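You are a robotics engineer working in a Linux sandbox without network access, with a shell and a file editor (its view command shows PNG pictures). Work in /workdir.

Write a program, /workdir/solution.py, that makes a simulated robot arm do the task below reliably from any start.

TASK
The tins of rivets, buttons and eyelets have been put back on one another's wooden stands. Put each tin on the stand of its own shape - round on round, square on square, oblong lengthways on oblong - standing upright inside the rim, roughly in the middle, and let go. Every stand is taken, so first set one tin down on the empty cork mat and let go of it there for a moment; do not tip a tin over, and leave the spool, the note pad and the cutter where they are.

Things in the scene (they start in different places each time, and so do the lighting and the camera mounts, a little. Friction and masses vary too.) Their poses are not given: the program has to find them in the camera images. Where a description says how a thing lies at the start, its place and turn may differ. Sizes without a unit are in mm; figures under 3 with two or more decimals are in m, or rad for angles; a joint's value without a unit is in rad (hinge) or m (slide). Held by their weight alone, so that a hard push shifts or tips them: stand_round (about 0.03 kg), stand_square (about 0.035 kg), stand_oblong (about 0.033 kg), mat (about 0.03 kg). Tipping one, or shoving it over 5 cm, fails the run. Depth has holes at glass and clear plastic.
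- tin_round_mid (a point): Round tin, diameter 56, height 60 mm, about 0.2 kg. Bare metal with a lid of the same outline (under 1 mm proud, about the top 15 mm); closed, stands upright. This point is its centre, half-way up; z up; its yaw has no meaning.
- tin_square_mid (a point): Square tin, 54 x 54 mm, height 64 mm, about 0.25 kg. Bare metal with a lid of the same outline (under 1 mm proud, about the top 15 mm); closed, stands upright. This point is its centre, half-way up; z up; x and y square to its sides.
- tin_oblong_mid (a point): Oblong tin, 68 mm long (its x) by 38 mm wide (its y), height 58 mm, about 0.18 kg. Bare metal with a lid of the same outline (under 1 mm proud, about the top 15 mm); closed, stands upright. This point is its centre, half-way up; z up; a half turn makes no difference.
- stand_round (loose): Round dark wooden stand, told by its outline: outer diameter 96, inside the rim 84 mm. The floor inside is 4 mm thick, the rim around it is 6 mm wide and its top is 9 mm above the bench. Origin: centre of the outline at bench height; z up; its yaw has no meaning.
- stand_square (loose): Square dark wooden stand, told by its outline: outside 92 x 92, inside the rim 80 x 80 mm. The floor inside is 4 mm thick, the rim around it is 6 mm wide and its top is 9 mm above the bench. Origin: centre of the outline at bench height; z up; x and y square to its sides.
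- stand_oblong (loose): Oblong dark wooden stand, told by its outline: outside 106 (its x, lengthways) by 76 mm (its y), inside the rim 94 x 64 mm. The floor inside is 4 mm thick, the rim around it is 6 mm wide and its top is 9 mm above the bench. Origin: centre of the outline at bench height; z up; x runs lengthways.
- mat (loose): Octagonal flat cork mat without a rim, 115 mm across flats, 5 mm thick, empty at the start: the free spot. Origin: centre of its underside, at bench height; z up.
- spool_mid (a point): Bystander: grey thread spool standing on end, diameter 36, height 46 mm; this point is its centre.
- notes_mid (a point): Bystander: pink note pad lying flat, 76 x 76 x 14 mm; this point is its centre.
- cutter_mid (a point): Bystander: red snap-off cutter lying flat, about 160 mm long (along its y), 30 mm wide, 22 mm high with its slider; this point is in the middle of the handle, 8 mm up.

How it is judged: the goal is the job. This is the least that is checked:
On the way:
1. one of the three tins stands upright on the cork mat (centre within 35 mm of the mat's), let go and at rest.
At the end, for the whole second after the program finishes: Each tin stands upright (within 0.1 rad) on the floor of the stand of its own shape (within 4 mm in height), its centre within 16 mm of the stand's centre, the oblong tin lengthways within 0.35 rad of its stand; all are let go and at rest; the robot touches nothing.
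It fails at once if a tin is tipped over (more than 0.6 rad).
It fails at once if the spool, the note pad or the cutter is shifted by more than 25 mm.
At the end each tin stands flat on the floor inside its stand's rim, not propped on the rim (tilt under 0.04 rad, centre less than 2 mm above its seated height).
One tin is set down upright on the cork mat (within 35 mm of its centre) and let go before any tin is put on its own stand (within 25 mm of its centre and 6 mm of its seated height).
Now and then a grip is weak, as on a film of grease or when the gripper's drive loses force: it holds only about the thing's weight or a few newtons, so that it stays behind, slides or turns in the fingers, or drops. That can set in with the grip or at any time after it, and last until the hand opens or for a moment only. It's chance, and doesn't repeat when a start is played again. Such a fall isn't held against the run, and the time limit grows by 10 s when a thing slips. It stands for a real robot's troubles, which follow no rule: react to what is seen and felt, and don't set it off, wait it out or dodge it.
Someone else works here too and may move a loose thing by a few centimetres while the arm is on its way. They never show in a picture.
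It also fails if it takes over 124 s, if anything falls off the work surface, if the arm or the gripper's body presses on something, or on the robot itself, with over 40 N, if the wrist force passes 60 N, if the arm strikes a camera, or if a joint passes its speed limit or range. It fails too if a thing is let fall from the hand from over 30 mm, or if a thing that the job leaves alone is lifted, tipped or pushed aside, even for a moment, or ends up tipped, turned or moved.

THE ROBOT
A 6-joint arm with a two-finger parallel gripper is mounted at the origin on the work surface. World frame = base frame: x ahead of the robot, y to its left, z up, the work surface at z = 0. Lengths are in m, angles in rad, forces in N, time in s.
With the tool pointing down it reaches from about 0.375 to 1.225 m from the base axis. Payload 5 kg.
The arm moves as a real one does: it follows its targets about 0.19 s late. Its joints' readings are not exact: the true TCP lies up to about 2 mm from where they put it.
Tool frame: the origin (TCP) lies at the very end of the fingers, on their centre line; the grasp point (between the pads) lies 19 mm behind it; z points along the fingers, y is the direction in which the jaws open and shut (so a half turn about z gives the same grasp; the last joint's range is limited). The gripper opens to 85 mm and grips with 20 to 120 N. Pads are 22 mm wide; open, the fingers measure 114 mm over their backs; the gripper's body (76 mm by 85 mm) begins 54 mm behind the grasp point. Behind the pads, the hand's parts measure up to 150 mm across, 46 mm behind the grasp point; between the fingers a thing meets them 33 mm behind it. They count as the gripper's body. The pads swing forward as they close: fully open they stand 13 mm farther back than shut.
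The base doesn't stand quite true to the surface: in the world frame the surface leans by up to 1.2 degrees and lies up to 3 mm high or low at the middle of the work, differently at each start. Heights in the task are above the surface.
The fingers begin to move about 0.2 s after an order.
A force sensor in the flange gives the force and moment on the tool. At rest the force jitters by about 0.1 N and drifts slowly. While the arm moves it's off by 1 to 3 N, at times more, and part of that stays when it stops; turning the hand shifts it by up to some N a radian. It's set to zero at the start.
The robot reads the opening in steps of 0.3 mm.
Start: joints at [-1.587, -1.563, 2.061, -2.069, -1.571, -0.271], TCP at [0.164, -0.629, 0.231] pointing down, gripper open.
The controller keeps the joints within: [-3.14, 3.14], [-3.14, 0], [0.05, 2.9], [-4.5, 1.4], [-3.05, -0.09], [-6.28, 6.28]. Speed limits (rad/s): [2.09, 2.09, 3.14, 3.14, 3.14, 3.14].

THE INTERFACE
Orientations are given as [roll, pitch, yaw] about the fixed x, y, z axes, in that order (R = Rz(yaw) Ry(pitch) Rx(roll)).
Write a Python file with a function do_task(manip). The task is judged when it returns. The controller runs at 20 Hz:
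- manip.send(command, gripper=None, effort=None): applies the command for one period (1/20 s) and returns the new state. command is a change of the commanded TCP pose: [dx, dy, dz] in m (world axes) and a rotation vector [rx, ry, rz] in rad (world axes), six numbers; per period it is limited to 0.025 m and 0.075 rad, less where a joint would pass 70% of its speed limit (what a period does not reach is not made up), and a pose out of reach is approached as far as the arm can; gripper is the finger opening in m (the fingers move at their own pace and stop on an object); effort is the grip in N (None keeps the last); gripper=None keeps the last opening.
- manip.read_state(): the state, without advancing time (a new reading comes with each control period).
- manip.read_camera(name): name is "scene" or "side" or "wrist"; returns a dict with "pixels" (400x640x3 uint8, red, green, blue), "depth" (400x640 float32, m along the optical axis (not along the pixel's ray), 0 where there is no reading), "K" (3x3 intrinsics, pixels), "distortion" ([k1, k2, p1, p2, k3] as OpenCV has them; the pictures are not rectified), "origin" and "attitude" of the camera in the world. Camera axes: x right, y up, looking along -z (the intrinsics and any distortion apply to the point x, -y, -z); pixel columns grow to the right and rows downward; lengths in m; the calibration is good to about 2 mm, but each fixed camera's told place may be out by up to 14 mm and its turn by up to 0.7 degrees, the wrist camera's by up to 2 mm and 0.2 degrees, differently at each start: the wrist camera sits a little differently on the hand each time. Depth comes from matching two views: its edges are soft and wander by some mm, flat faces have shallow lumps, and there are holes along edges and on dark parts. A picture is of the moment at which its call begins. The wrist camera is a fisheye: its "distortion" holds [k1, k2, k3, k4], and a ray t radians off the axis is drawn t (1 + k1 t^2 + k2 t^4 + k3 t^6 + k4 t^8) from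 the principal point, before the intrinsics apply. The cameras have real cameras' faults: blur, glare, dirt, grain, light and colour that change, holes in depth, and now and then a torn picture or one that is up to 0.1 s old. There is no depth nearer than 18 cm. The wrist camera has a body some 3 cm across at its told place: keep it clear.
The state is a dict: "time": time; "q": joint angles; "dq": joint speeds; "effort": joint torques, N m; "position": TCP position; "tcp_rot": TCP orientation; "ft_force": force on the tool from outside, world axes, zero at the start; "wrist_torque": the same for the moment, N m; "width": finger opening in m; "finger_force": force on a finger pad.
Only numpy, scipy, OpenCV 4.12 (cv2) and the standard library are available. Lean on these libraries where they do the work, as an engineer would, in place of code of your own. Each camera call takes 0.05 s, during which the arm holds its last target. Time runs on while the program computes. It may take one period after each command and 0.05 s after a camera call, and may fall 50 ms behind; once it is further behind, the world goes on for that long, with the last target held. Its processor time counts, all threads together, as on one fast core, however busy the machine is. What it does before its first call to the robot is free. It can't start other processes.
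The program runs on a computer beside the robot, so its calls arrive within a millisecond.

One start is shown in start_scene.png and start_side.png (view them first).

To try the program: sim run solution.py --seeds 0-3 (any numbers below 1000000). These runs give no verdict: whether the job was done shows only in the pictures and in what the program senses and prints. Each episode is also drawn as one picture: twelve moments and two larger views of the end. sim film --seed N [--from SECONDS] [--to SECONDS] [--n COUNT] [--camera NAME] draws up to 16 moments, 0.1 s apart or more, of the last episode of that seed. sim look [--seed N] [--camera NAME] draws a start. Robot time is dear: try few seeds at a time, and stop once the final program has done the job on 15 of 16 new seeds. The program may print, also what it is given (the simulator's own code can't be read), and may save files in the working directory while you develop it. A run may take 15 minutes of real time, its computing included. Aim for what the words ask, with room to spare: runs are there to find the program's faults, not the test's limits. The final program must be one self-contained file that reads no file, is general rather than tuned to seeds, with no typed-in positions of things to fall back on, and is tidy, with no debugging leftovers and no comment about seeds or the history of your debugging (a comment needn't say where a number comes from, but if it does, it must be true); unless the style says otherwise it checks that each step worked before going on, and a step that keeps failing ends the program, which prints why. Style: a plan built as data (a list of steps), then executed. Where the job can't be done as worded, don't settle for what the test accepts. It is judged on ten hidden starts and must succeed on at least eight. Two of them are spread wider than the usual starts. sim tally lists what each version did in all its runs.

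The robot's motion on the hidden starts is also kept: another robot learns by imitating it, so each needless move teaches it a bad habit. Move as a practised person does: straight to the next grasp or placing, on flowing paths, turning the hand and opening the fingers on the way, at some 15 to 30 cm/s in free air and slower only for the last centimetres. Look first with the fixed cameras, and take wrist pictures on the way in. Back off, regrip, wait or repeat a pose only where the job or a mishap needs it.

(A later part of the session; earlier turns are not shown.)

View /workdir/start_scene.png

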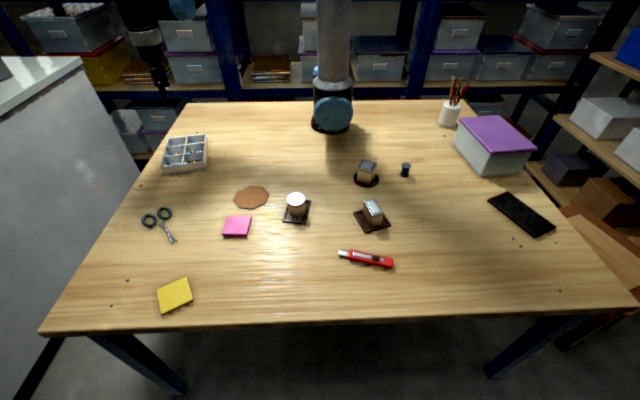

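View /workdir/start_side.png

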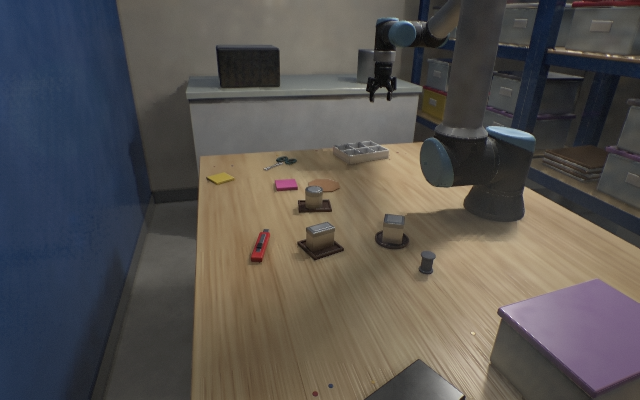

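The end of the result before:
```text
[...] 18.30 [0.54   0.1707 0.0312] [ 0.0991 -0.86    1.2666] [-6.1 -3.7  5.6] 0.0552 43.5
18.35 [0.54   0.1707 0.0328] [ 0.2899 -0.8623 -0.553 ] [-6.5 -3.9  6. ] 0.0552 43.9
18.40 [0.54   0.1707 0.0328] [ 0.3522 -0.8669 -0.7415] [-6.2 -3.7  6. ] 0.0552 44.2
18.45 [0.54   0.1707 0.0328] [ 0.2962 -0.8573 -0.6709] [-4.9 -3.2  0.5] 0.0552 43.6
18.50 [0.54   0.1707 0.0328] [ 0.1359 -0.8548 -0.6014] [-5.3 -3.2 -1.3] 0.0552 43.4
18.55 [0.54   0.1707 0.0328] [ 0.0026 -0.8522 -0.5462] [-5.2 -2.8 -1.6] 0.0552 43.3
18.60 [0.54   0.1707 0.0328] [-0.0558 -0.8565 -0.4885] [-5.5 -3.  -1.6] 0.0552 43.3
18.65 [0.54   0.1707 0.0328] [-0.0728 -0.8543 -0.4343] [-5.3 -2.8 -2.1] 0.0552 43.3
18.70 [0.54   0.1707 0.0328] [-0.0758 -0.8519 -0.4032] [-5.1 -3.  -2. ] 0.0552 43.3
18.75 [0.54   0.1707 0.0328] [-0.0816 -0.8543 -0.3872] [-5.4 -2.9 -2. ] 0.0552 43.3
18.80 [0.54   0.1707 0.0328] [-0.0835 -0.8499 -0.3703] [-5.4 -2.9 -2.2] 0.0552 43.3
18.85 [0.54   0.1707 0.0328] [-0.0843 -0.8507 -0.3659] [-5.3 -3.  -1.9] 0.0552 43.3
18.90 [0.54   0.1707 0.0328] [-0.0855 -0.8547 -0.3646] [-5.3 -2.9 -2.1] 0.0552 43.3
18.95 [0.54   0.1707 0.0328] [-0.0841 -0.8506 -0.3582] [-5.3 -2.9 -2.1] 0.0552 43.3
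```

```bash
cd /workdir; cat > v3.py <<'E'
import pickle,glob,numpy as np,cv2,sys
from scipy.spatial.transform import Rotation as Ro
np.set_printoptions(suppress=True,precision=4,linewidth=200)
def cloudw(f):
    u,v=np.meshgrid(np.arange(0,640.),np.arange(0,400.)); d=f['depth']
    n=cv2.fisheye.undistortPoints(np.stack([u,v],-1).reshape(-1,1,2),np.array(f['K']),np.array(f['distortion'])).reshape(400,640,2)
    P=np.stack([n[...,0]*d,-n[...,1]*d,-d],-1)
    return (P@Ro.from_euler('xyz',f['attitude']).as_matrix().T+f['origin'])
for t in ('6763','6946','7147'):
  ims=[]
  for fn in sorted(glob.glob('data/pr_%s_*.f'%t)):
    f=pickle.load(open(fn,'rb'))
    if f['name']!='wrist': continue
    P=cloudw(f); ok=f['depth']>0
    m=ok&(abs(P[...,2])<.03); 
    if m.sum()>3000:
        Q=P[m][::7]; A=np.c_[Q[:,:2]-[.55,-.1],np.ones(len(Q))]; w=np.ones(len(Q),bool)
        for i in range(8):
            c=np.linalg.lstsq(A[w],Q[w,2],rcond=None)[0]; r=Q[:,2]-A@c; w=abs(r)<2.2*1.48*np.median(abs(r))
        s=f['s'];R=Ro.from_euler('xyz',s['tcp_rot']).as_matrix()
        print(fn[5:],'%.2f'%s['time'],s['position'],R.T@(f['origin']-s['position']),c,'%.4f'%r[w].std(),'%.4f'%np.median(Q[w,2]),'%.2f'%ok.mean())
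    im=cv2.applyColorMap(np.clip((P[...,2]+.01)/.09*255,0,255).astype(np.uint8),cv2.COLORMAP_TURBO); im[~ok]=0
    a=f['pixels'][...,::-1].copy(); cv2.putText(a,fn[-4:-2]+' z%.3f'%f['s']['position'][2],(5,25),0,.8,(0,0,255),2)
    ims.append(cv2.resize(np.hstack([a,im]),None,fx=.5,fy=.5,interpolation=cv2.INTER_AREA))
  ims=ims[-26:-5]
  cv2.imwrite('pics/w%s.png'%t,np.vstack([np.hstack(ims[i:i+3]) for i in range(0,21,3)]))
E
python3 v3.py
```

View /workdir/pics/w6763.png

View /workdir/pics/w7147.png

```text
pr_6763_02.f 0.45 [ 0.1649 -0.628   0.2312] [ 0.0751 -0.0213 -0.1433] [0.0095 0.0207 0.0063] 0.0009 -0.0080 0.72
pr_6763_03.f 0.85 [ 0.1803 -0.6131  0.2296] [ 0.0751 -0.0213 -0.1433] [0.0094 0.0206 0.0061] 0.0009 -0.0076 0.72
pr_6763_04.f 1.25 [ 0.2238 -0.5709  0.2251] [ 0.0751 -0.0213 -0.1433] [0.0092 0.0209 0.0059] 0.0009 -0.0060 0.73
pr_6763_05.f 1.65 [ 0.2938 -0.5031  0.2178] [ 0.0801 -0.0124 -0.1441] [0.0088 0.0212 0.0055] 0.0009 -0.0044 0.74
pr_6763_06.f 2.05 [ 0.3773 -0.4217  0.2089] [ 0.0751 -0.0213 -0.1433] [0.0081 0.0216 0.0051] 0.0008 -0.0028 0.74
pr_6763_07.f 2.45 [ 0.457  -0.3435  0.2005] [ 0.0751 -0.0213 -0.1433] [0.0075 0.0217 0.0046] 0.0008 -0.0016 0.74
pr_6763_08.f 2.85 [ 0.517  -0.2844  0.1942] [ 0.0751 -0.0213 -0.1433] [0.0068 0.0219 0.0043] 0.0008 -0.0003 0.74
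pr_6763_09.f 3.25 [ 0.5483 -0.2533  0.1908] [ 0.0763 -0.0192 -0.1435] [0.0068 0.0216 0.0042] 0.0008 0.0008 0.74
pr_6763_10.f 3.75 [ 0.5559 -0.2459  0.1888] [ 0.0751 -0.0213 -0.1433] [0.0066 0.0219 0.0041] 0.0008 0.0011 0.74
pr_6763_11.f 4.05 [ 0.5562 -0.246   0.1698] [ 0.0751 -0.0212 -0.1505] [0.0064 0.0219 0.0039] 0.0007 0.0008 0.74
pr_6763_12.f 4.35 [ 0.5561 -0.246   0.1299] [ 0.0751 -0.0213 -0.1433] [0.0064 0.022  0.0035] 0.0007 0.0002 0.74
pr_6763_13.f 4.65 [ 0.5559 -0.2458  0.1007] [ 0.0751 -0.0213 -0.1433] [0.0067 0.0217 0.0034] 0.0007 0.0000 0.74
pr_6763_14.f 4.95 [ 0.5559 -0.2458  0.0952] [ 0.0751 -0.0213 -0.1433] [0.0066 0.0218 0.0034] 0.0007 -0.0001 0.74
pr_6763_15.f 5.35 [ 0.5581 -0.241   0.0972] [ 0.0751 -0.0213 -0.1433] [0.0064 0.0218 0.0034] 0.0007 0.0001 0.74
pr_6763_16.f 5.75 [ 0.5823 -0.1894  0.1212] [ 0.0751 -0.0213 -0.1433] [0.0058 0.0215 0.0033] 0.0007 0.0018 0.75
pr_6763_17.f 6.15 [ 0.6233 -0.1008  0.1625] [ 0.0751 -0.0213 -0.1433] [0.0052 0.0207 0.0033] 0.0007 0.0036 0.74
pr_6763_18.f 6.55 [ 0.6472 -0.0475  0.1873] [ 0.0751 -0.0213 -0.1433] [0.0047 0.0206 0.0034] 0.0008 0.0050 0.72
pr_6763_19.f 6.85 [ 0.6498 -0.0416  0.1887] [ 0.0751 -0.0213 -0.1433] [0.0048 0.0205 0.0034] 0.0008 0.0053 0.73
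pr_6763_20.f 7.15 [ 0.6501 -0.0415  0.1698] [ 0.0751 -0.0213 -0.1433] [0.0047 0.0206 0.0033] 0.0008 0.0051 0.74
pr_6763_21.f 7.45 [ 0.65   -0.0415  0.1299] [ 0.0751 -0.0213 -0.1433] [0.0045 0.0204 0.0029] 0.0007 0.0046 0.75
pr_6763_22.f 7.75 [ 0.6497 -0.0414  0.1006] [ 0.0751 -0.0213 -0.1433] [0.0049 0.0204 0.0028] 0.0007 0.0044 0.74
pr_6763_23.f 8.05 [ 0.6497 -0.0414  0.0952] [ 0.0751 -0.0213 -0.1433] [0.0048 0.0205 0.0027] 0.0007 0.0043 0.74
pr_6763_24.f 8.45 [ 0.6484 -0.0389  0.0972] [ 0.0751 -0.0213 -0.1433] [0.0047 0.0203 0.0027] 0.0007 0.0043 0.74
pr_6763_25.f 8.85 [ 0.634  -0.0119  0.1213] [ 0.0751 -0.0213 -0.1433] [0.0042 0.0201 0.0028] 0.0007 0.0053 0.75
pr_6763_26.f 9.25 [0.6093 0.0344 0.1627] [ 0.0751 -0.0213 -0.1433] [0.0041 0.0197 0.0029] 0.0007 0.0067 0.74
pr_6763_27.f 9.65 [0.5944 0.0619 0.1873] [ 0.0751 -0.0213 -0.1433] [0.0039 0.0191 0.003 ] 0.0007 0.0073 0.74
pr_6763_28.f 9.95 [0.5927 0.0648 0.1887] [ 0.0751 -0.0213 -0.1433] [0.0042 0.0188 0.003 ] 0.0007 0.0074 0.74
pr_6763_29.f 10.25 [0.5929 0.0649 0.1698] [ 0.0751 -0.0213 -0.1433] [0.0037 0.019  0.0028] 0.0007 0.0070 0.74
pr_6763_30.f 10.55 [0.5929 0.0649 0.1299] [ 0.0751 -0.0213 -0.1433] [0.004  0.019  0.0024] 0.0007 0.0067 0.74
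pr_6763_31.f 10.85 [0.5925 0.065  0.1007] [ 0.0751 -0.0213 -0.1433] [0.0041 0.019  0.0023] 0.0007 0.0066 0.69
pr_6763_32.f 11.15 [0.5925 0.065  0.0952] [ 0.0751 -0.0213 -0.1436] [0.0042 0.019  0.0023] 0.0007 0.0065 0.67
pr_6763_33.f 12.45 [0.5886 0.0572 0.0942] [ 0.0751 -0.0213 -0.1433] [0.004  0.0184 0.0024] 0.0007 0.0065 0.65
pr_6763_34.f 12.75 [0.5887 0.0571 0.0819] [ 0.0751 -0.0213 -0.1433] [0.0041 0.0183 0.0022] 0.0006 0.0064 0.62
pr_6763_35.f 13.05 [0.5887 0.0571 0.0559] [ 0.0751 -0.0213 -0.1433] [0.0038 0.0186 0.0019] 0.0006 0.0061 0.47
pr_6763_36.f 13.35 [0.5885 0.0571 0.0369] [ 0.0751 -0.0213 -0.1433] [0.0039 0.0186 0.0018] 0.0006 0.0062 0.19
pr_6763_37.f 14.85 [0.589  0.057  0.0336] [ 0.0751 -0.0213 -0.1433] [0.0042 0.0185 0.0018] 0.0005 0.0060 0.18
pr_6763_38.f 15.15 [0.5883 0.0572 0.0344] [ 0.0751 -0.0213 -0.1433] [0.003  0.0188 0.0018] 0.0005 0.0061 0.18
pr_6763_39.f 15.45 [0.5881 0.0572 0.0548] [ 0.0751 -0.0213 -0.1433] [0.0041 0.0183 0.0021] 0.0006 0.0063 0.46
pr_6763_40.f 15.75 [0.5885 0.0571 0.098 ] [ 0.0751 -0.0213 -0.1433] [0.0042 0.0183 0.0024] 0.0007 0.0068 0.60
pr_6763_41.f 16.05 [0.5885 0.0571 0.1298] [ 0.0751 -0.0213 -0.1433] [0.0038 0.0185 0.0027] 0.0007 0.0070 0.64
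pr_6763_42.f 16.50 [0.5883 0.0572 0.1359] [ 0.0751 -0.0213 -0.1433] [0.0041 0.0184 0.0027] 0.0007 0.0071 0.63
pr_6763_45.f 19.75 [0.5884 0.0571 0.0351] [ 0.0751 -0.0213 -0.1433] [0.0032 0.0188 0.0018] 0.0006 0.0062 0.17
pr_6763_46.f 20.05 [0.5884 0.0571 0.0542] [ 0.0751 -0.0213 -0.1433] [0.0043 0.0185 0.002 ] 0.0006 0.0062 0.45
pr_6763_47.f 20.35 [0.5887 0.0571 0.0946] [ 0.0751 -0.0213 -0.1433] [0.0039 0.0186 0.0023] 0.0007 0.0065 0.66
pr_6763_48.f 20.65 [0.5887 0.0571 0.1242] [ 0.0751 -0.0213 -0.1414] [0.004  0.0184 0.0026] 0.0007 0.0066 0.74
pr_6946_02.f 0.45 [ 0.1643 -0.6281  0.2312] [ 0.0751 -0.0213 -0.1433] [ 0.006  -0.0045  0.0013] 0.0009 0.0014 0.73
pr_6946_03.f 0.85 [ 0.1708 -0.6153  0.2296] [ 0.0751 -0.0213 -0.1433] [ 0.006  -0.0044  0.0013] 0.0009 0.0014 0.73
pr_6946_04.f 1.25 [ 0.1893 -0.5792  0.2251] [ 0.0751 -0.0213 -0.1433] [ 0.0059 -0.004   0.0013] 0.0009 0.0011 0.73
pr_6946_05.f 1.65 [ 0.219  -0.521   0.2179] [ 0.0802 -0.0167 -0.1441] [ 0.0059 -0.0041  0.0011] 0.0009 0.0009 0.74
pr_6946_06.f 2.05 [ 0.2546 -0.4512  0.2091] [ 0.0751 -0.0213 -0.1433] [ 0.0055 -0.0035  0.001 ] 0.0008 0.0007 0.74
pr_6946_07.f 2.45 [ 0.2886 -0.3843  0.2006] [ 0.0751 -0.0213 -0.1433] [ 0.0052 -0.0033  0.0008] 0.0008 0.0005 0.75
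pr_6946_08.f 2.85 [ 0.314  -0.3339  0.1941] [ 0.0751 -0.0213 -0.1433] [ 0.005  -0.0032  0.0007] 0.0008 0.0004 0.75
pr_6946_09.f 3.25 [ 0.3272 -0.3075  0.1908] [ 0.0751 -0.0213 -0.1433] [ 0.0047 -0.0032  0.0006] 0.0008 0.0003 0.75
pr_6946_10.f 3.75 [ 0.3304 -0.3013  0.1888] [ 0.0751 -0.0213 -0.1433] [ 0.0047 -0.003   0.0005] 0.0008 0.0002 0.75
pr_6946_11.f 4.05 [ 0.3305 -0.3014  0.1697] [ 0.0751 -0.0213 -0.1472] [ 0.0047 -0.0027  0.0003] 0.0008 -0.0001 0.75
pr_6946_12.f 4.35 [ 0.3306 -0.3015  0.1298] [ 0.0751 -0.0213 -0.153 ] [ 0.0046 -0.0028 -0.    ] 0.0007 -0.0003 0.75
pr_6946_13.f 4.65 [ 0.3304 -0.3011  0.1007] [ 0.0751 -0.0213 -0.1433] [ 0.0046 -0.003  -0.0003] 0.0007 -0.0005 0.75
pr_6946_14.f 4.95 [ 0.3304 -0.3011  0.0952] [ 0.0751 -0.0213 -0.1434] [ 0.0048 -0.0032 -0.0003] 0.0007 -0.0005 0.75
pr_6946_15.f 5.35 [ 0.3346 -0.2991  0.0972] [ 0.0751 -0.0213 -0.1433] [ 0.0045 -0.0031 -0.0004] 0.0007 -0.0005 0.75
pr_6946_16.f 5.75 [ 0.3804 -0.2777  0.1212] [ 0.0764 -0.0054 -0.1367] [ 0.0044 -0.0035 -0.0003] 0.0007 -0.0003 0.74
pr_6946_17.f 6.15 [ 0.4589 -0.2403  0.1626] [ 0.0751 -0.0213 -0.1433] [ 0.0037 -0.0043 -0.    ] 0.0007 0.0004 0.75
pr_6946_18.f 6.55 [ 0.5057 -0.2172  0.1873] [ 0.0751 -0.0213 -0.1433] [ 0.0034 -0.0044  0.0004] 0.0008 0.0009 0.75
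pr_6946_19.f 6.85 [ 0.5108 -0.2147  0.1887] [ 0.0751 -0.0213 -0.1433] [ 0.0036 -0.0046  0.0004] 0.0008 0.0009 0.75
pr_6946_20.f 7.15 [ 0.5111 -0.2147  0.1697] [ 0.0751 -0.0212 -0.1505] [ 0.0033 -0.0045  0.0001] 0.0008 0.0006 0.75
pr_6946_21.f 7.45 [ 0.5111 -0.2147  0.1299] [ 0.0751 -0.0213 -0.153 ] [ 0.0033 -0.0045 -0.0002] 0.0007 0.0003 0.75
pr_6946_22.f 7.75 [ 0.5109 -0.2145  0.1007] [ 0.0751 -0.0213 -0.1433] [ 0.0036 -0.0047 -0.0004] 0.0007 0.0002 0.75
pr_6946_23.f 8.05 [ 0.5109 -0.2145  0.0952] [ 0.0751 -0.0213 -0.1433] [ 0.0036 -0.0047 -0.0005] 0.0007 0.0001 0.76
pr_6946_24.f 8.45 [ 0.5107 -0.2097  0.0972] [ 0.0751 -0.0213 -0.1433] [ 0.0034 -0.0046 -0.0005] 0.0007 0.0001 0.75
pr_6946_25.f 8.85 [ 0.5096 -0.1583  0.1213] [ 0.0859 -0.0095 -0.1367] [ 0.0034 -0.005  -0.0004] 0.0007 -0.0000 0.75
pr_6946_26.f 9.25 [ 0.5071 -0.0702  0.1626] [ 0.0751 -0.0213 -0.1433] [ 0.0032 -0.0058 -0.0001] 0.0008 -0.0004 0.74
pr_6946_27.f 9.65 [ 0.5049 -0.0177  0.1873] [ 0.0751 -0.0213 -0.1433] [ 0.0031 -0.0063  0.0001] 0.0008 -0.0006 0.75
pr_6946_28.f 9.95 [ 0.5047 -0.012   0.1887] [ 0.0751 -0.0213 -0.1433] [ 0.0033 -0.0062  0.0001] 0.0008 -0.0006 0.75
pr_6946_29.f 10.25 [ 0.5049 -0.0118  0.1697] [ 0.0751 -0.0212 -0.1505] [ 0.0029 -0.0061 -0.0002] 0.0008 -0.0009 0.75
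pr_6946_30.f 10.55 [ 0.5049 -0.0118  0.1299] [ 0.0751 -0.0213 -0.1433] [ 0.0031 -0.0061 -0.0006] 0.0007 -0.0013 0.75
pr_6946_31.f 10.85 [ 0.5045 -0.0117  0.1007] [ 0.0751 -0.0213 -0.1433] [ 0.0033 -0.0063 -0.0007] 0.0007 -0.0014 0.75
pr_6946_32.f 11.15 [ 0.5046 -0.0117  0.0952] [ 0.0751 -0.0213 -0.1433] [ 0.0033 -0.0063 -0.0007] 0.0007 -0.0014 0.75
pr_6946_33.f 12.45 [0.5032 0.0019 0.0941] [ 0.0751 -0.0213 -0.1433] [ 0.0036 -0.0067 -0.0007] 0.0007 -0.0015 0.73
pr_6946_34.f 12.75 [0.5033 0.0019 0.0802] [ 0.0751 -0.0213 -0.1462] [ 0.0031 -0.0065 -0.0009] 0.0007 -0.0017 0.70
pr_6946_35.f 13.05 [0.5033 0.0019 0.0512] [ 0.0751 -0.0213 -0.1433] [ 0.003  -0.0064 -0.0013] 0.0006 -0.0020 0.57
pr_6946_36.f 13.35 [0.5031 0.0019 0.0299] [ 0.0752 -0.0213 -0.1447] [ 0.0024 -0.0061 -0.0015] 0.0006 -0.0024 0.23
pr_6946_37.f 14.85 [0.5033 0.0019 0.0259] [ 0.0751 -0.0213 -0.1433] [ 0.0027 -0.0063 -0.0015] 0.0005 -0.0026 0.18
pr_6946_38.f 15.15 [0.5029 0.002  0.0269] [ 0.0751 -0.0213 -0.1433] [ 0.002  -0.0061 -0.0015] 0.0006 -0.0026 0.20
pr_6946_39.f 15.45 [0.5028 0.002  0.0474] [ 0.0751 -0.0213 -0.1392] [ 0.0031 -0.0064 -0.0012] 0.0006 -0.0021 0.45
pr_6946_40.f 15.75 [0.5032 0.0019 0.0906] [ 0.0751 -0.0213 -0.1381] [ 0.0035 -0.0067 -0.0008] 0.0007 -0.0015 0.66
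pr_6946_41.f 16.05 [0.5032 0.0019 0.1224] [ 0.0751 -0.0213 -0.1433] [ 0.0034 -0.0066 -0.0005] 0.0007 -0.0012 0.64
pr_6946_42.f 16.50 [0.5029 0.002  0.1285] [ 0.0751 -0.0213 -0.1433] [ 0.0036 -0.0066 -0.0004] 0.0007 -0.0011 0.64
pr_6946_45.f 19.75 [0.503  0.002  0.0275] [ 0.0751 -0.0213 -0.1433] [ 0.0022 -0.0061 -0.0015] 0.0006 -0.0025 0.18
pr_6946_46.f 20.05 [0.503  0.002  0.0482] [ 0.0751 -0.0213 -0.1433] [ 0.0032 -0.0065 -0.0012] 0.0006 -0.0020 0.52
pr_6946_47.f 20.35 [0.5033 0.0019 0.0917] [ 0.0751 -0.0213 -0.138 ] [ 0.0033 -0.0065 -0.0008] 0.0007 -0.0016 0.71
pr_6946_48.f 20.65 [0.5033 0.0019 0.1238] [ 0.0751 -0.0213 -0.1433] [ 0.0034 -0.0066 -0.0005] 0.0007 -0.0013 0.75
pr_7147_02.f 0.45 [ 0.1647 -0.6282  0.2312] [ 0.0751 -0.0213 -0.1433] [0.0035 0.0152 0.0067] 0.0009 -0.0026 0.68
pr_7147_03.f 0.85 [ 0.1765 -0.616   0.2296] [ 0.0751 -0.0213 -0.1433] [0.0035 0.0151 0.0066] 0.0009 -0.0025 0.68
pr_7147_04.f 1.25 [ 0.21   -0.5814  0.2251] [ 0.0751 -0.0213 -0.1433] [0.0034 0.0151 0.0062] 0.0009 -0.0020 0.68
pr_7147_05.f 1.65 [ 0.2639 -0.5258  0.2178] [ 0.0751 -0.0213 -0.1433] [0.0035 0.0107 0.0044] 0.0014 -0.0008 0.67
pr_7147_06.f 2.05 [ 0.3284 -0.4591  0.2089] [ 0.0751 -0.0213 -0.1434] [0.0025 0.0155 0.0052] 0.0008 -0.0007 0.67
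pr_7147_07.f 2.45 [ 0.39   -0.3951  0.2005] [ 0.0828 -0.0084 -0.1448] [0.0022 0.016  0.0049] 0.0008 -0.0004 0.70
pr_7147_08.f 2.85 [ 0.4362 -0.3468  0.1941] [ 0.0751 -0.0213 -0.1433] [0.0015 0.0162 0.0044] 0.0008 0.0001 0.75
pr_7147_09.f 3.25 [ 0.4604 -0.3214  0.1908] [ 0.0761 -0.0197 -0.1435] [0.0014 0.0162 0.0042] 0.0008 0.0002 0.63
pr_7147_10.f 3.75 [ 0.4662 -0.3154  0.1888] [ 0.0752 -0.0212 -0.1443] [0.0013 0.0161 0.0041] 0.0008 0.0003 0.63
pr_7147_11.f 4.05 [ 0.4664 -0.3155  0.1697] [ 0.0751 -0.0213 -0.1433] [0.0012 0.0164 0.004 ] 0.0008 0.0001 0.64
pr_7147_12.f 4.35 [ 0.4664 -0.3155  0.1299] [ 0.0751 -0.0213 -0.1433] [0.0012 0.0161 0.004 ] 0.0007 -0.0001 0.63
pr_7147_13.f 4.65 [ 0.4662 -0.3153  0.1007] [ 0.0751 -0.0213 -0.1433] [0.0013 0.016  0.0041] 0.0007 0.0000 0.66
pr_7147_14.f 4.95 [ 0.4662 -0.3153  0.0952] [ 0.0751 -0.0213 -0.1436] [0.0013 0.0162 0.0041] 0.0007 -0.0001 0.65
pr_7147_15.f 5.35 [ 0.469  -0.3125  0.0972] [ 0.0751 -0.0213 -0.1433] [0.0012 0.0162 0.0041] 0.0007 -0.0001 0.65
pr_7147_16.f 5.75 [ 0.4999 -0.2838  0.1211] [ 0.0798 -0.0084 -0.1368] [0.0011 0.0161 0.0039] 0.0007 0.0004 0.64
pr_7147_17.f 6.15 [ 0.5527 -0.2341  0.1625] [ 0.0751 -0.0213 -0.1433] [-0.      0.0165  0.0036] 0.0008 0.0013 0.60
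pr_7147_18.f 6.55 [ 0.584  -0.2041  0.1873] [ 0.0757 -0.0168 -0.1412] [-0.0005  0.0167  0.0034] 0.0008 0.0017 0.61
pr_7147_19.f 6.85 [ 0.5873 -0.2008  0.1887] [ 0.0751 -0.0213 -0.1433] [-0.0006  0.0168  0.0035] 0.0008 0.0018 0.60
pr_7147_20.f 7.15 [ 0.5877 -0.2008  0.1698] [ 0.0751 -0.0213 -0.1433] [-0.0007  0.0169  0.0033] 0.0008 0.0016 0.59
pr_7147_21.f 7.45 [ 0.5876 -0.2007  0.1299] [ 0.0751 -0.0213 -0.1433] [-0.0008  0.0168  0.0033] 0.0007 0.0016 0.60
pr_7147_22.f 7.75 [ 0.5873 -0.2006  0.1006] [ 0.0751 -0.0213 -0.1433] [-0.0005  0.0166  0.0034] 0.0007 0.0016 0.57
pr_7147_23.f 8.05 [ 0.5874 -0.2006  0.0952] [ 0.0751 -0.0213 -0.1433] [-0.0007  0.0167  0.0034] 0.0007 0.0015 0.57
pr_7147_24.f 8.45 [ 0.5866 -0.192   0.0972] [ 0.0796 -0.018  -0.142 ] [-0.0006  0.0168  0.0034] 0.0007 0.0016 0.56
pr_7147_25.f 8.85 [ 0.578  -0.0986  0.1215] [ 0.0751 -0.0213 -0.1433] [-0.0014  0.0166  0.0029] 0.0007 0.0028 0.58
pr_7147_26.f 9.25 [0.5621 0.0601 0.1624] [ 0.0845 -0.0098 -0.1398] [-0.0025  0.0163  0.0021] 0.0008 0.0047 0.55
pr_7147_27.f 9.65 [0.5508 0.155  0.1871] [ 0.0803 -0.0139 -0.1412] [-0.0032  0.016   0.0017] 0.0008 0.0057 0.57
pr_7147_28.f 9.95 [0.5495 0.1654 0.1885] [ 0.0751 -0.0213 -0.1433] [-0.0034  0.0159  0.0016] 0.0008 0.0063 0.54
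pr_7147_29.f 10.25 [0.5496 0.1658 0.1695] [ 0.0751 -0.0212 -0.1505] [-0.0031  0.0158  0.0014] 0.0007 0.0061 0.56
pr_7147_30.f 10.55 [0.5496 0.1658 0.1297] [ 0.0751 -0.0213 -0.1482] [-0.0033  0.0157  0.0015] 0.0007 0.0058 0.59
pr_7147_31.f 10.85 [0.5493 0.1658 0.1005] [ 0.0752 -0.0213 -0.1475] [-0.003   0.0158  0.0016] 0.0007 0.0059 0.59
pr_7147_32.f 11.15 [0.5493 0.1658 0.095 ] [ 0.0751 -0.0213 -0.1433] [-0.0035  0.0159  0.0016] 0.0007 0.0057 0.56
pr_7147_33.f 12.45 [0.5402 0.1698 0.094 ] [ 0.0751 -0.0213 -0.1433] [-0.0048  0.0153  0.0017] 0.0007 0.0062 0.56
pr_7147_34.f 12.75 [0.5403 0.1699 0.0814] [ 0.0751 -0.0213 -0.1433] [-0.0047  0.0155  0.0015] 0.0007 0.0064 0.54
pr_7147_35.f 13.05 [0.5402 0.1698 0.0552] [ 0.0751 -0.0213 -0.1497] [-0.0046  0.0155  0.0015] 0.0006 0.0060 0.49
pr_7147_36.f 13.35 [0.54   0.1698 0.036 ] [ 0.0751 -0.0213 -0.1433] [-0.0045  0.0156  0.0016] 0.0006 0.0066 0.13
pr_7147_37.f 14.85 [0.5404 0.1699 0.0325] [ 0.0751 -0.0213 -0.1433] [-0.0061  0.0153  0.0015] 0.0005 0.0068 0.12
pr_7147_38.f 15.15 [0.5399 0.1698 0.0335] [ 0.0751 -0.0213 -0.1433] [-0.0056  0.0154  0.0016] 0.0005 0.0070 0.13
pr_7147_39.f 15.45 [0.5398 0.1698 0.0539] [ 0.0751 -0.0213 -0.1433] [-0.0048  0.0153  0.0017] 0.0006 0.0059 0.43
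pr_7147_40.f 15.75 [0.5401 0.1698 0.0971] [ 0.0751 -0.0213 -0.1433] [-0.0045  0.0153  0.0017] 0.0007 0.0061 0.52
pr_7147_41.f 16.05 [0.5402 0.1699 0.1289] [ 0.0751 -0.0213 -0.1433] [-0.0045  0.0155  0.0016] 0.0007 0.0063 0.52
pr_7147_42.f 16.50 [0.5399 0.1698 0.135 ] [ 0.0751 -0.0213 -0.1433] [-0.0044  0.0154  0.0017] 0.0007 0.0067 0.50
pr_7147_45.f 19.75 [0.54   0.1698 0.0338] [ 0.0751 -0.0213 -0.1433] [-0.0058  0.0153  0.0016] 0.0005 0.0061 0.11
pr_7147_46.f 20.05 [0.54   0.1698 0.0532] [ 0.0751 -0.0213 -0.1433] [-0.0052  0.0154  0.0016] 0.0006 0.0060 0.40
pr_7147_47.f 20.35 [0.5403 0.1698 0.094 ] [ 0.0751 -0.0213 -0.1433] [-0.0047  0.0154  0.0016] 0.0007 0.0062 0.57
pr_7147_48.f 20.65 [0.5403 0.1699 0.124 ] [ 0.0751 -0.0213 -0.1433] [-0.0047  0.0154  0.0016] 0.0007 0.0063 0.73
```

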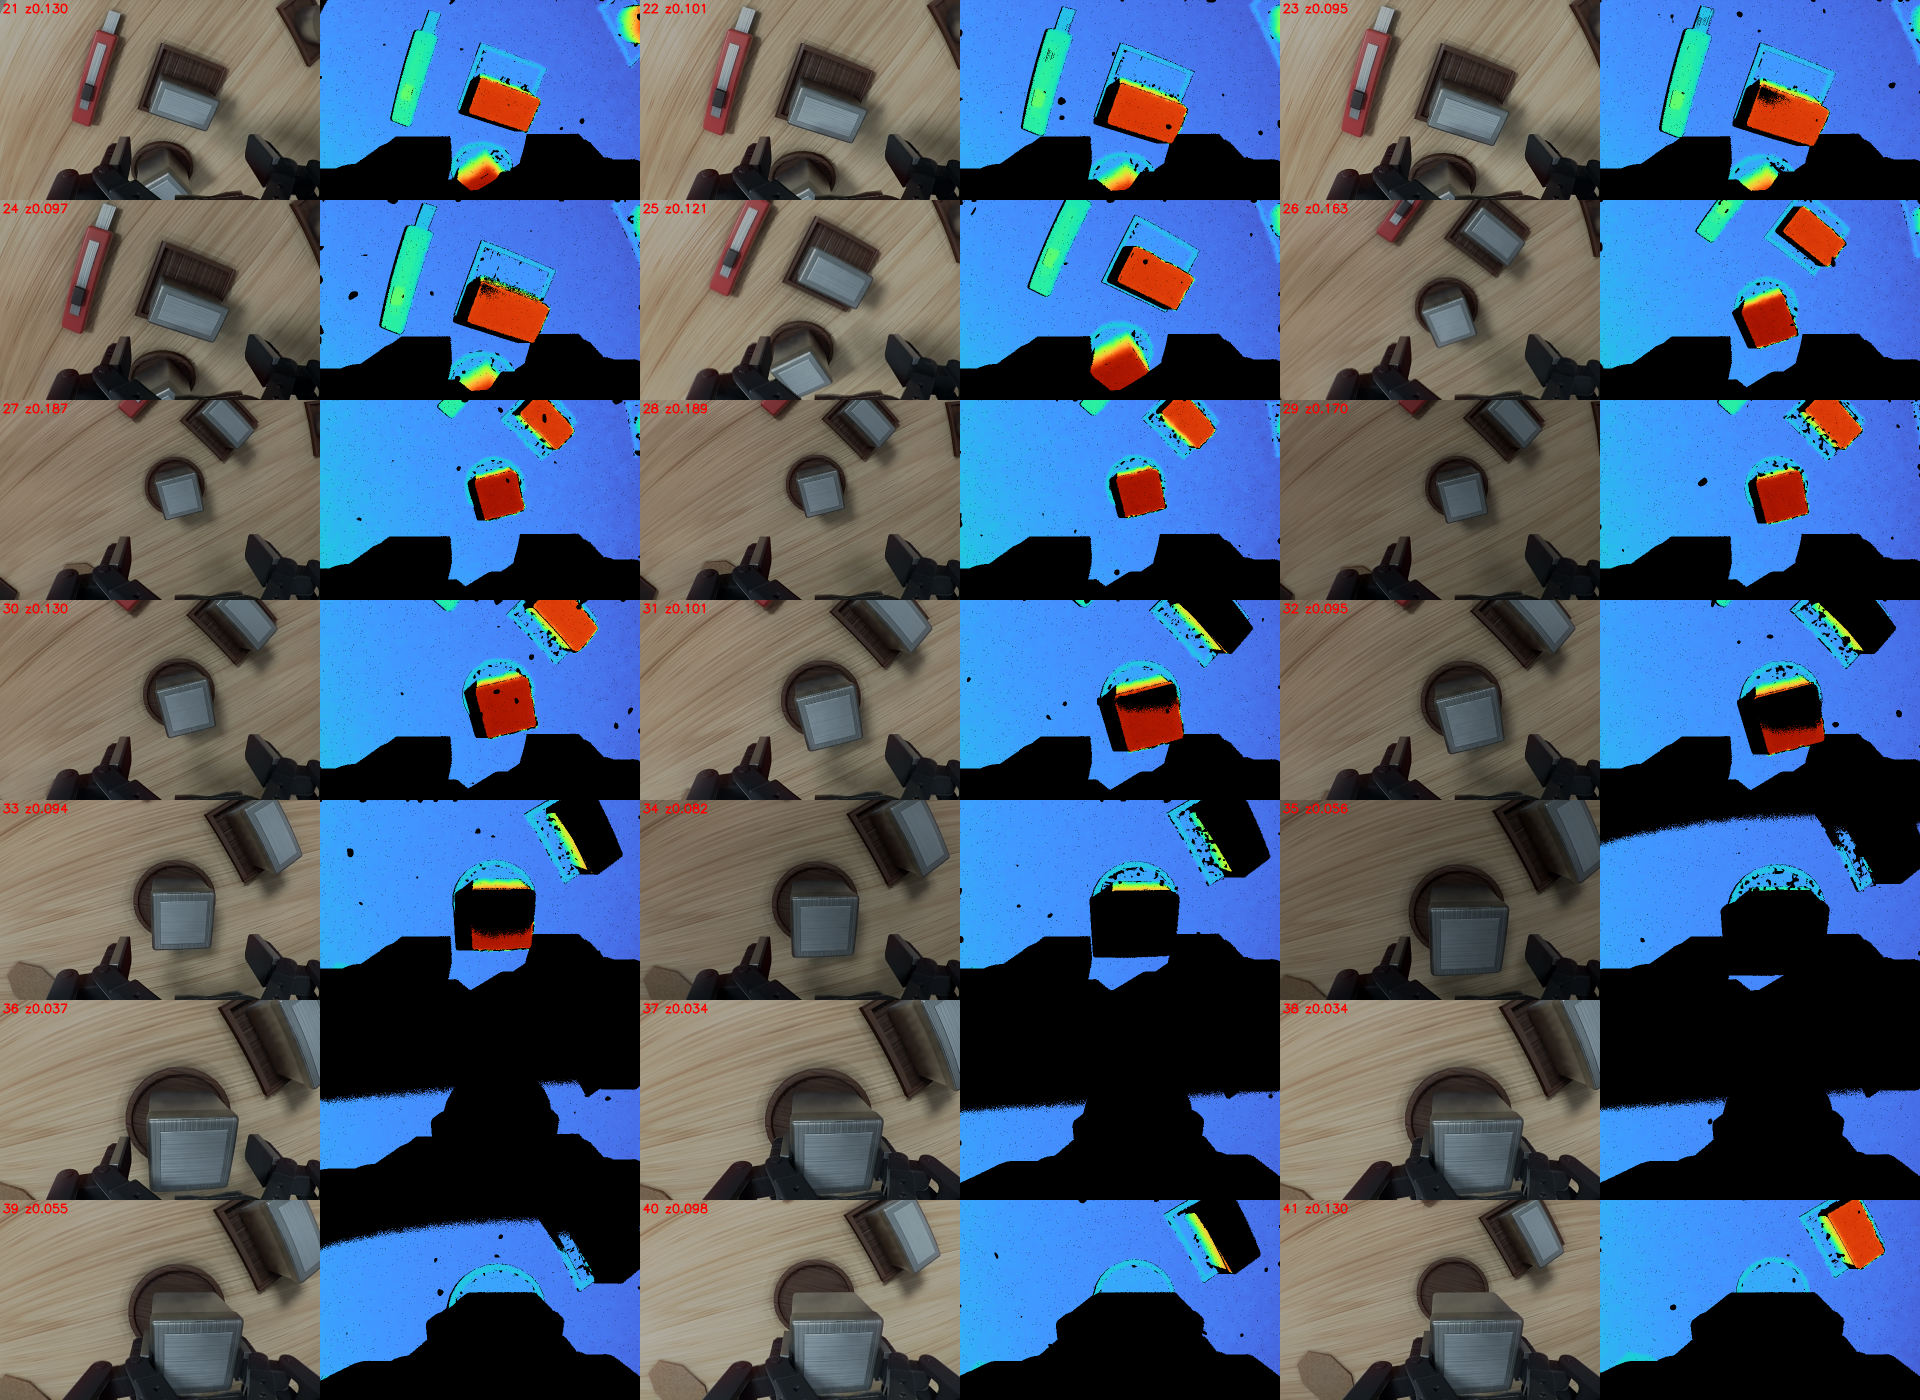

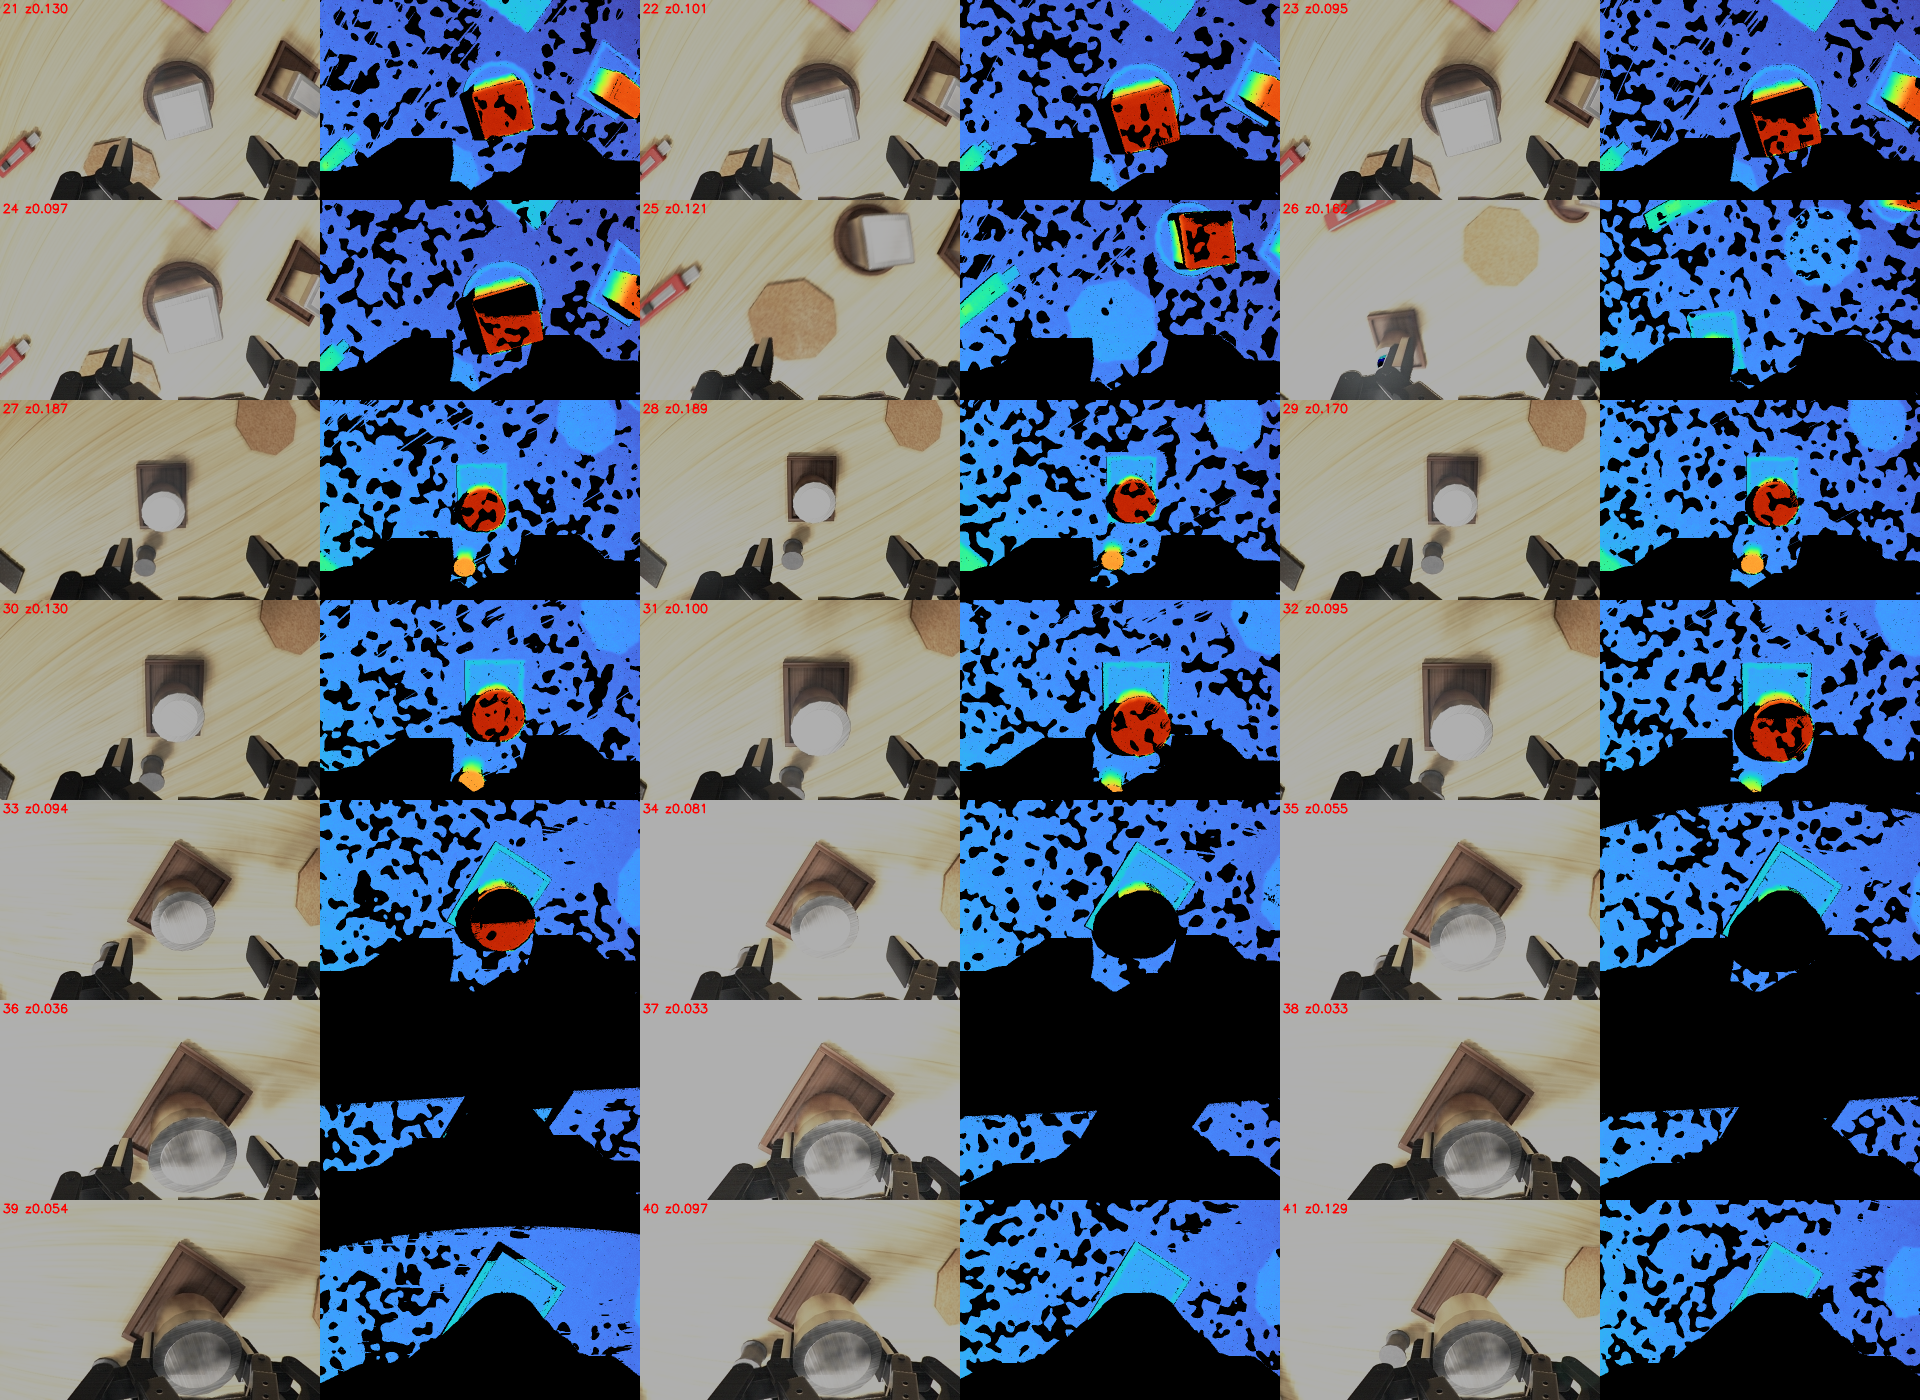

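```bash
cd /workdir; python3 - <<'E'
import pickle,cv2,numpy as np
rows=[]
for t in ('6763','6946','7147'):
    r=[]
    for i in (37,39,42):
        f=pickle.load(open('data/pr_%s_%d.f'%(t,i),'rb')); r.append(f['pixels'][60:,120:,::-1])
    rows.append(np.hstack(r))
cv2.imwrite('pics/held.png',np.vstack(rows))
E
```

View /workdir/pics/held.png

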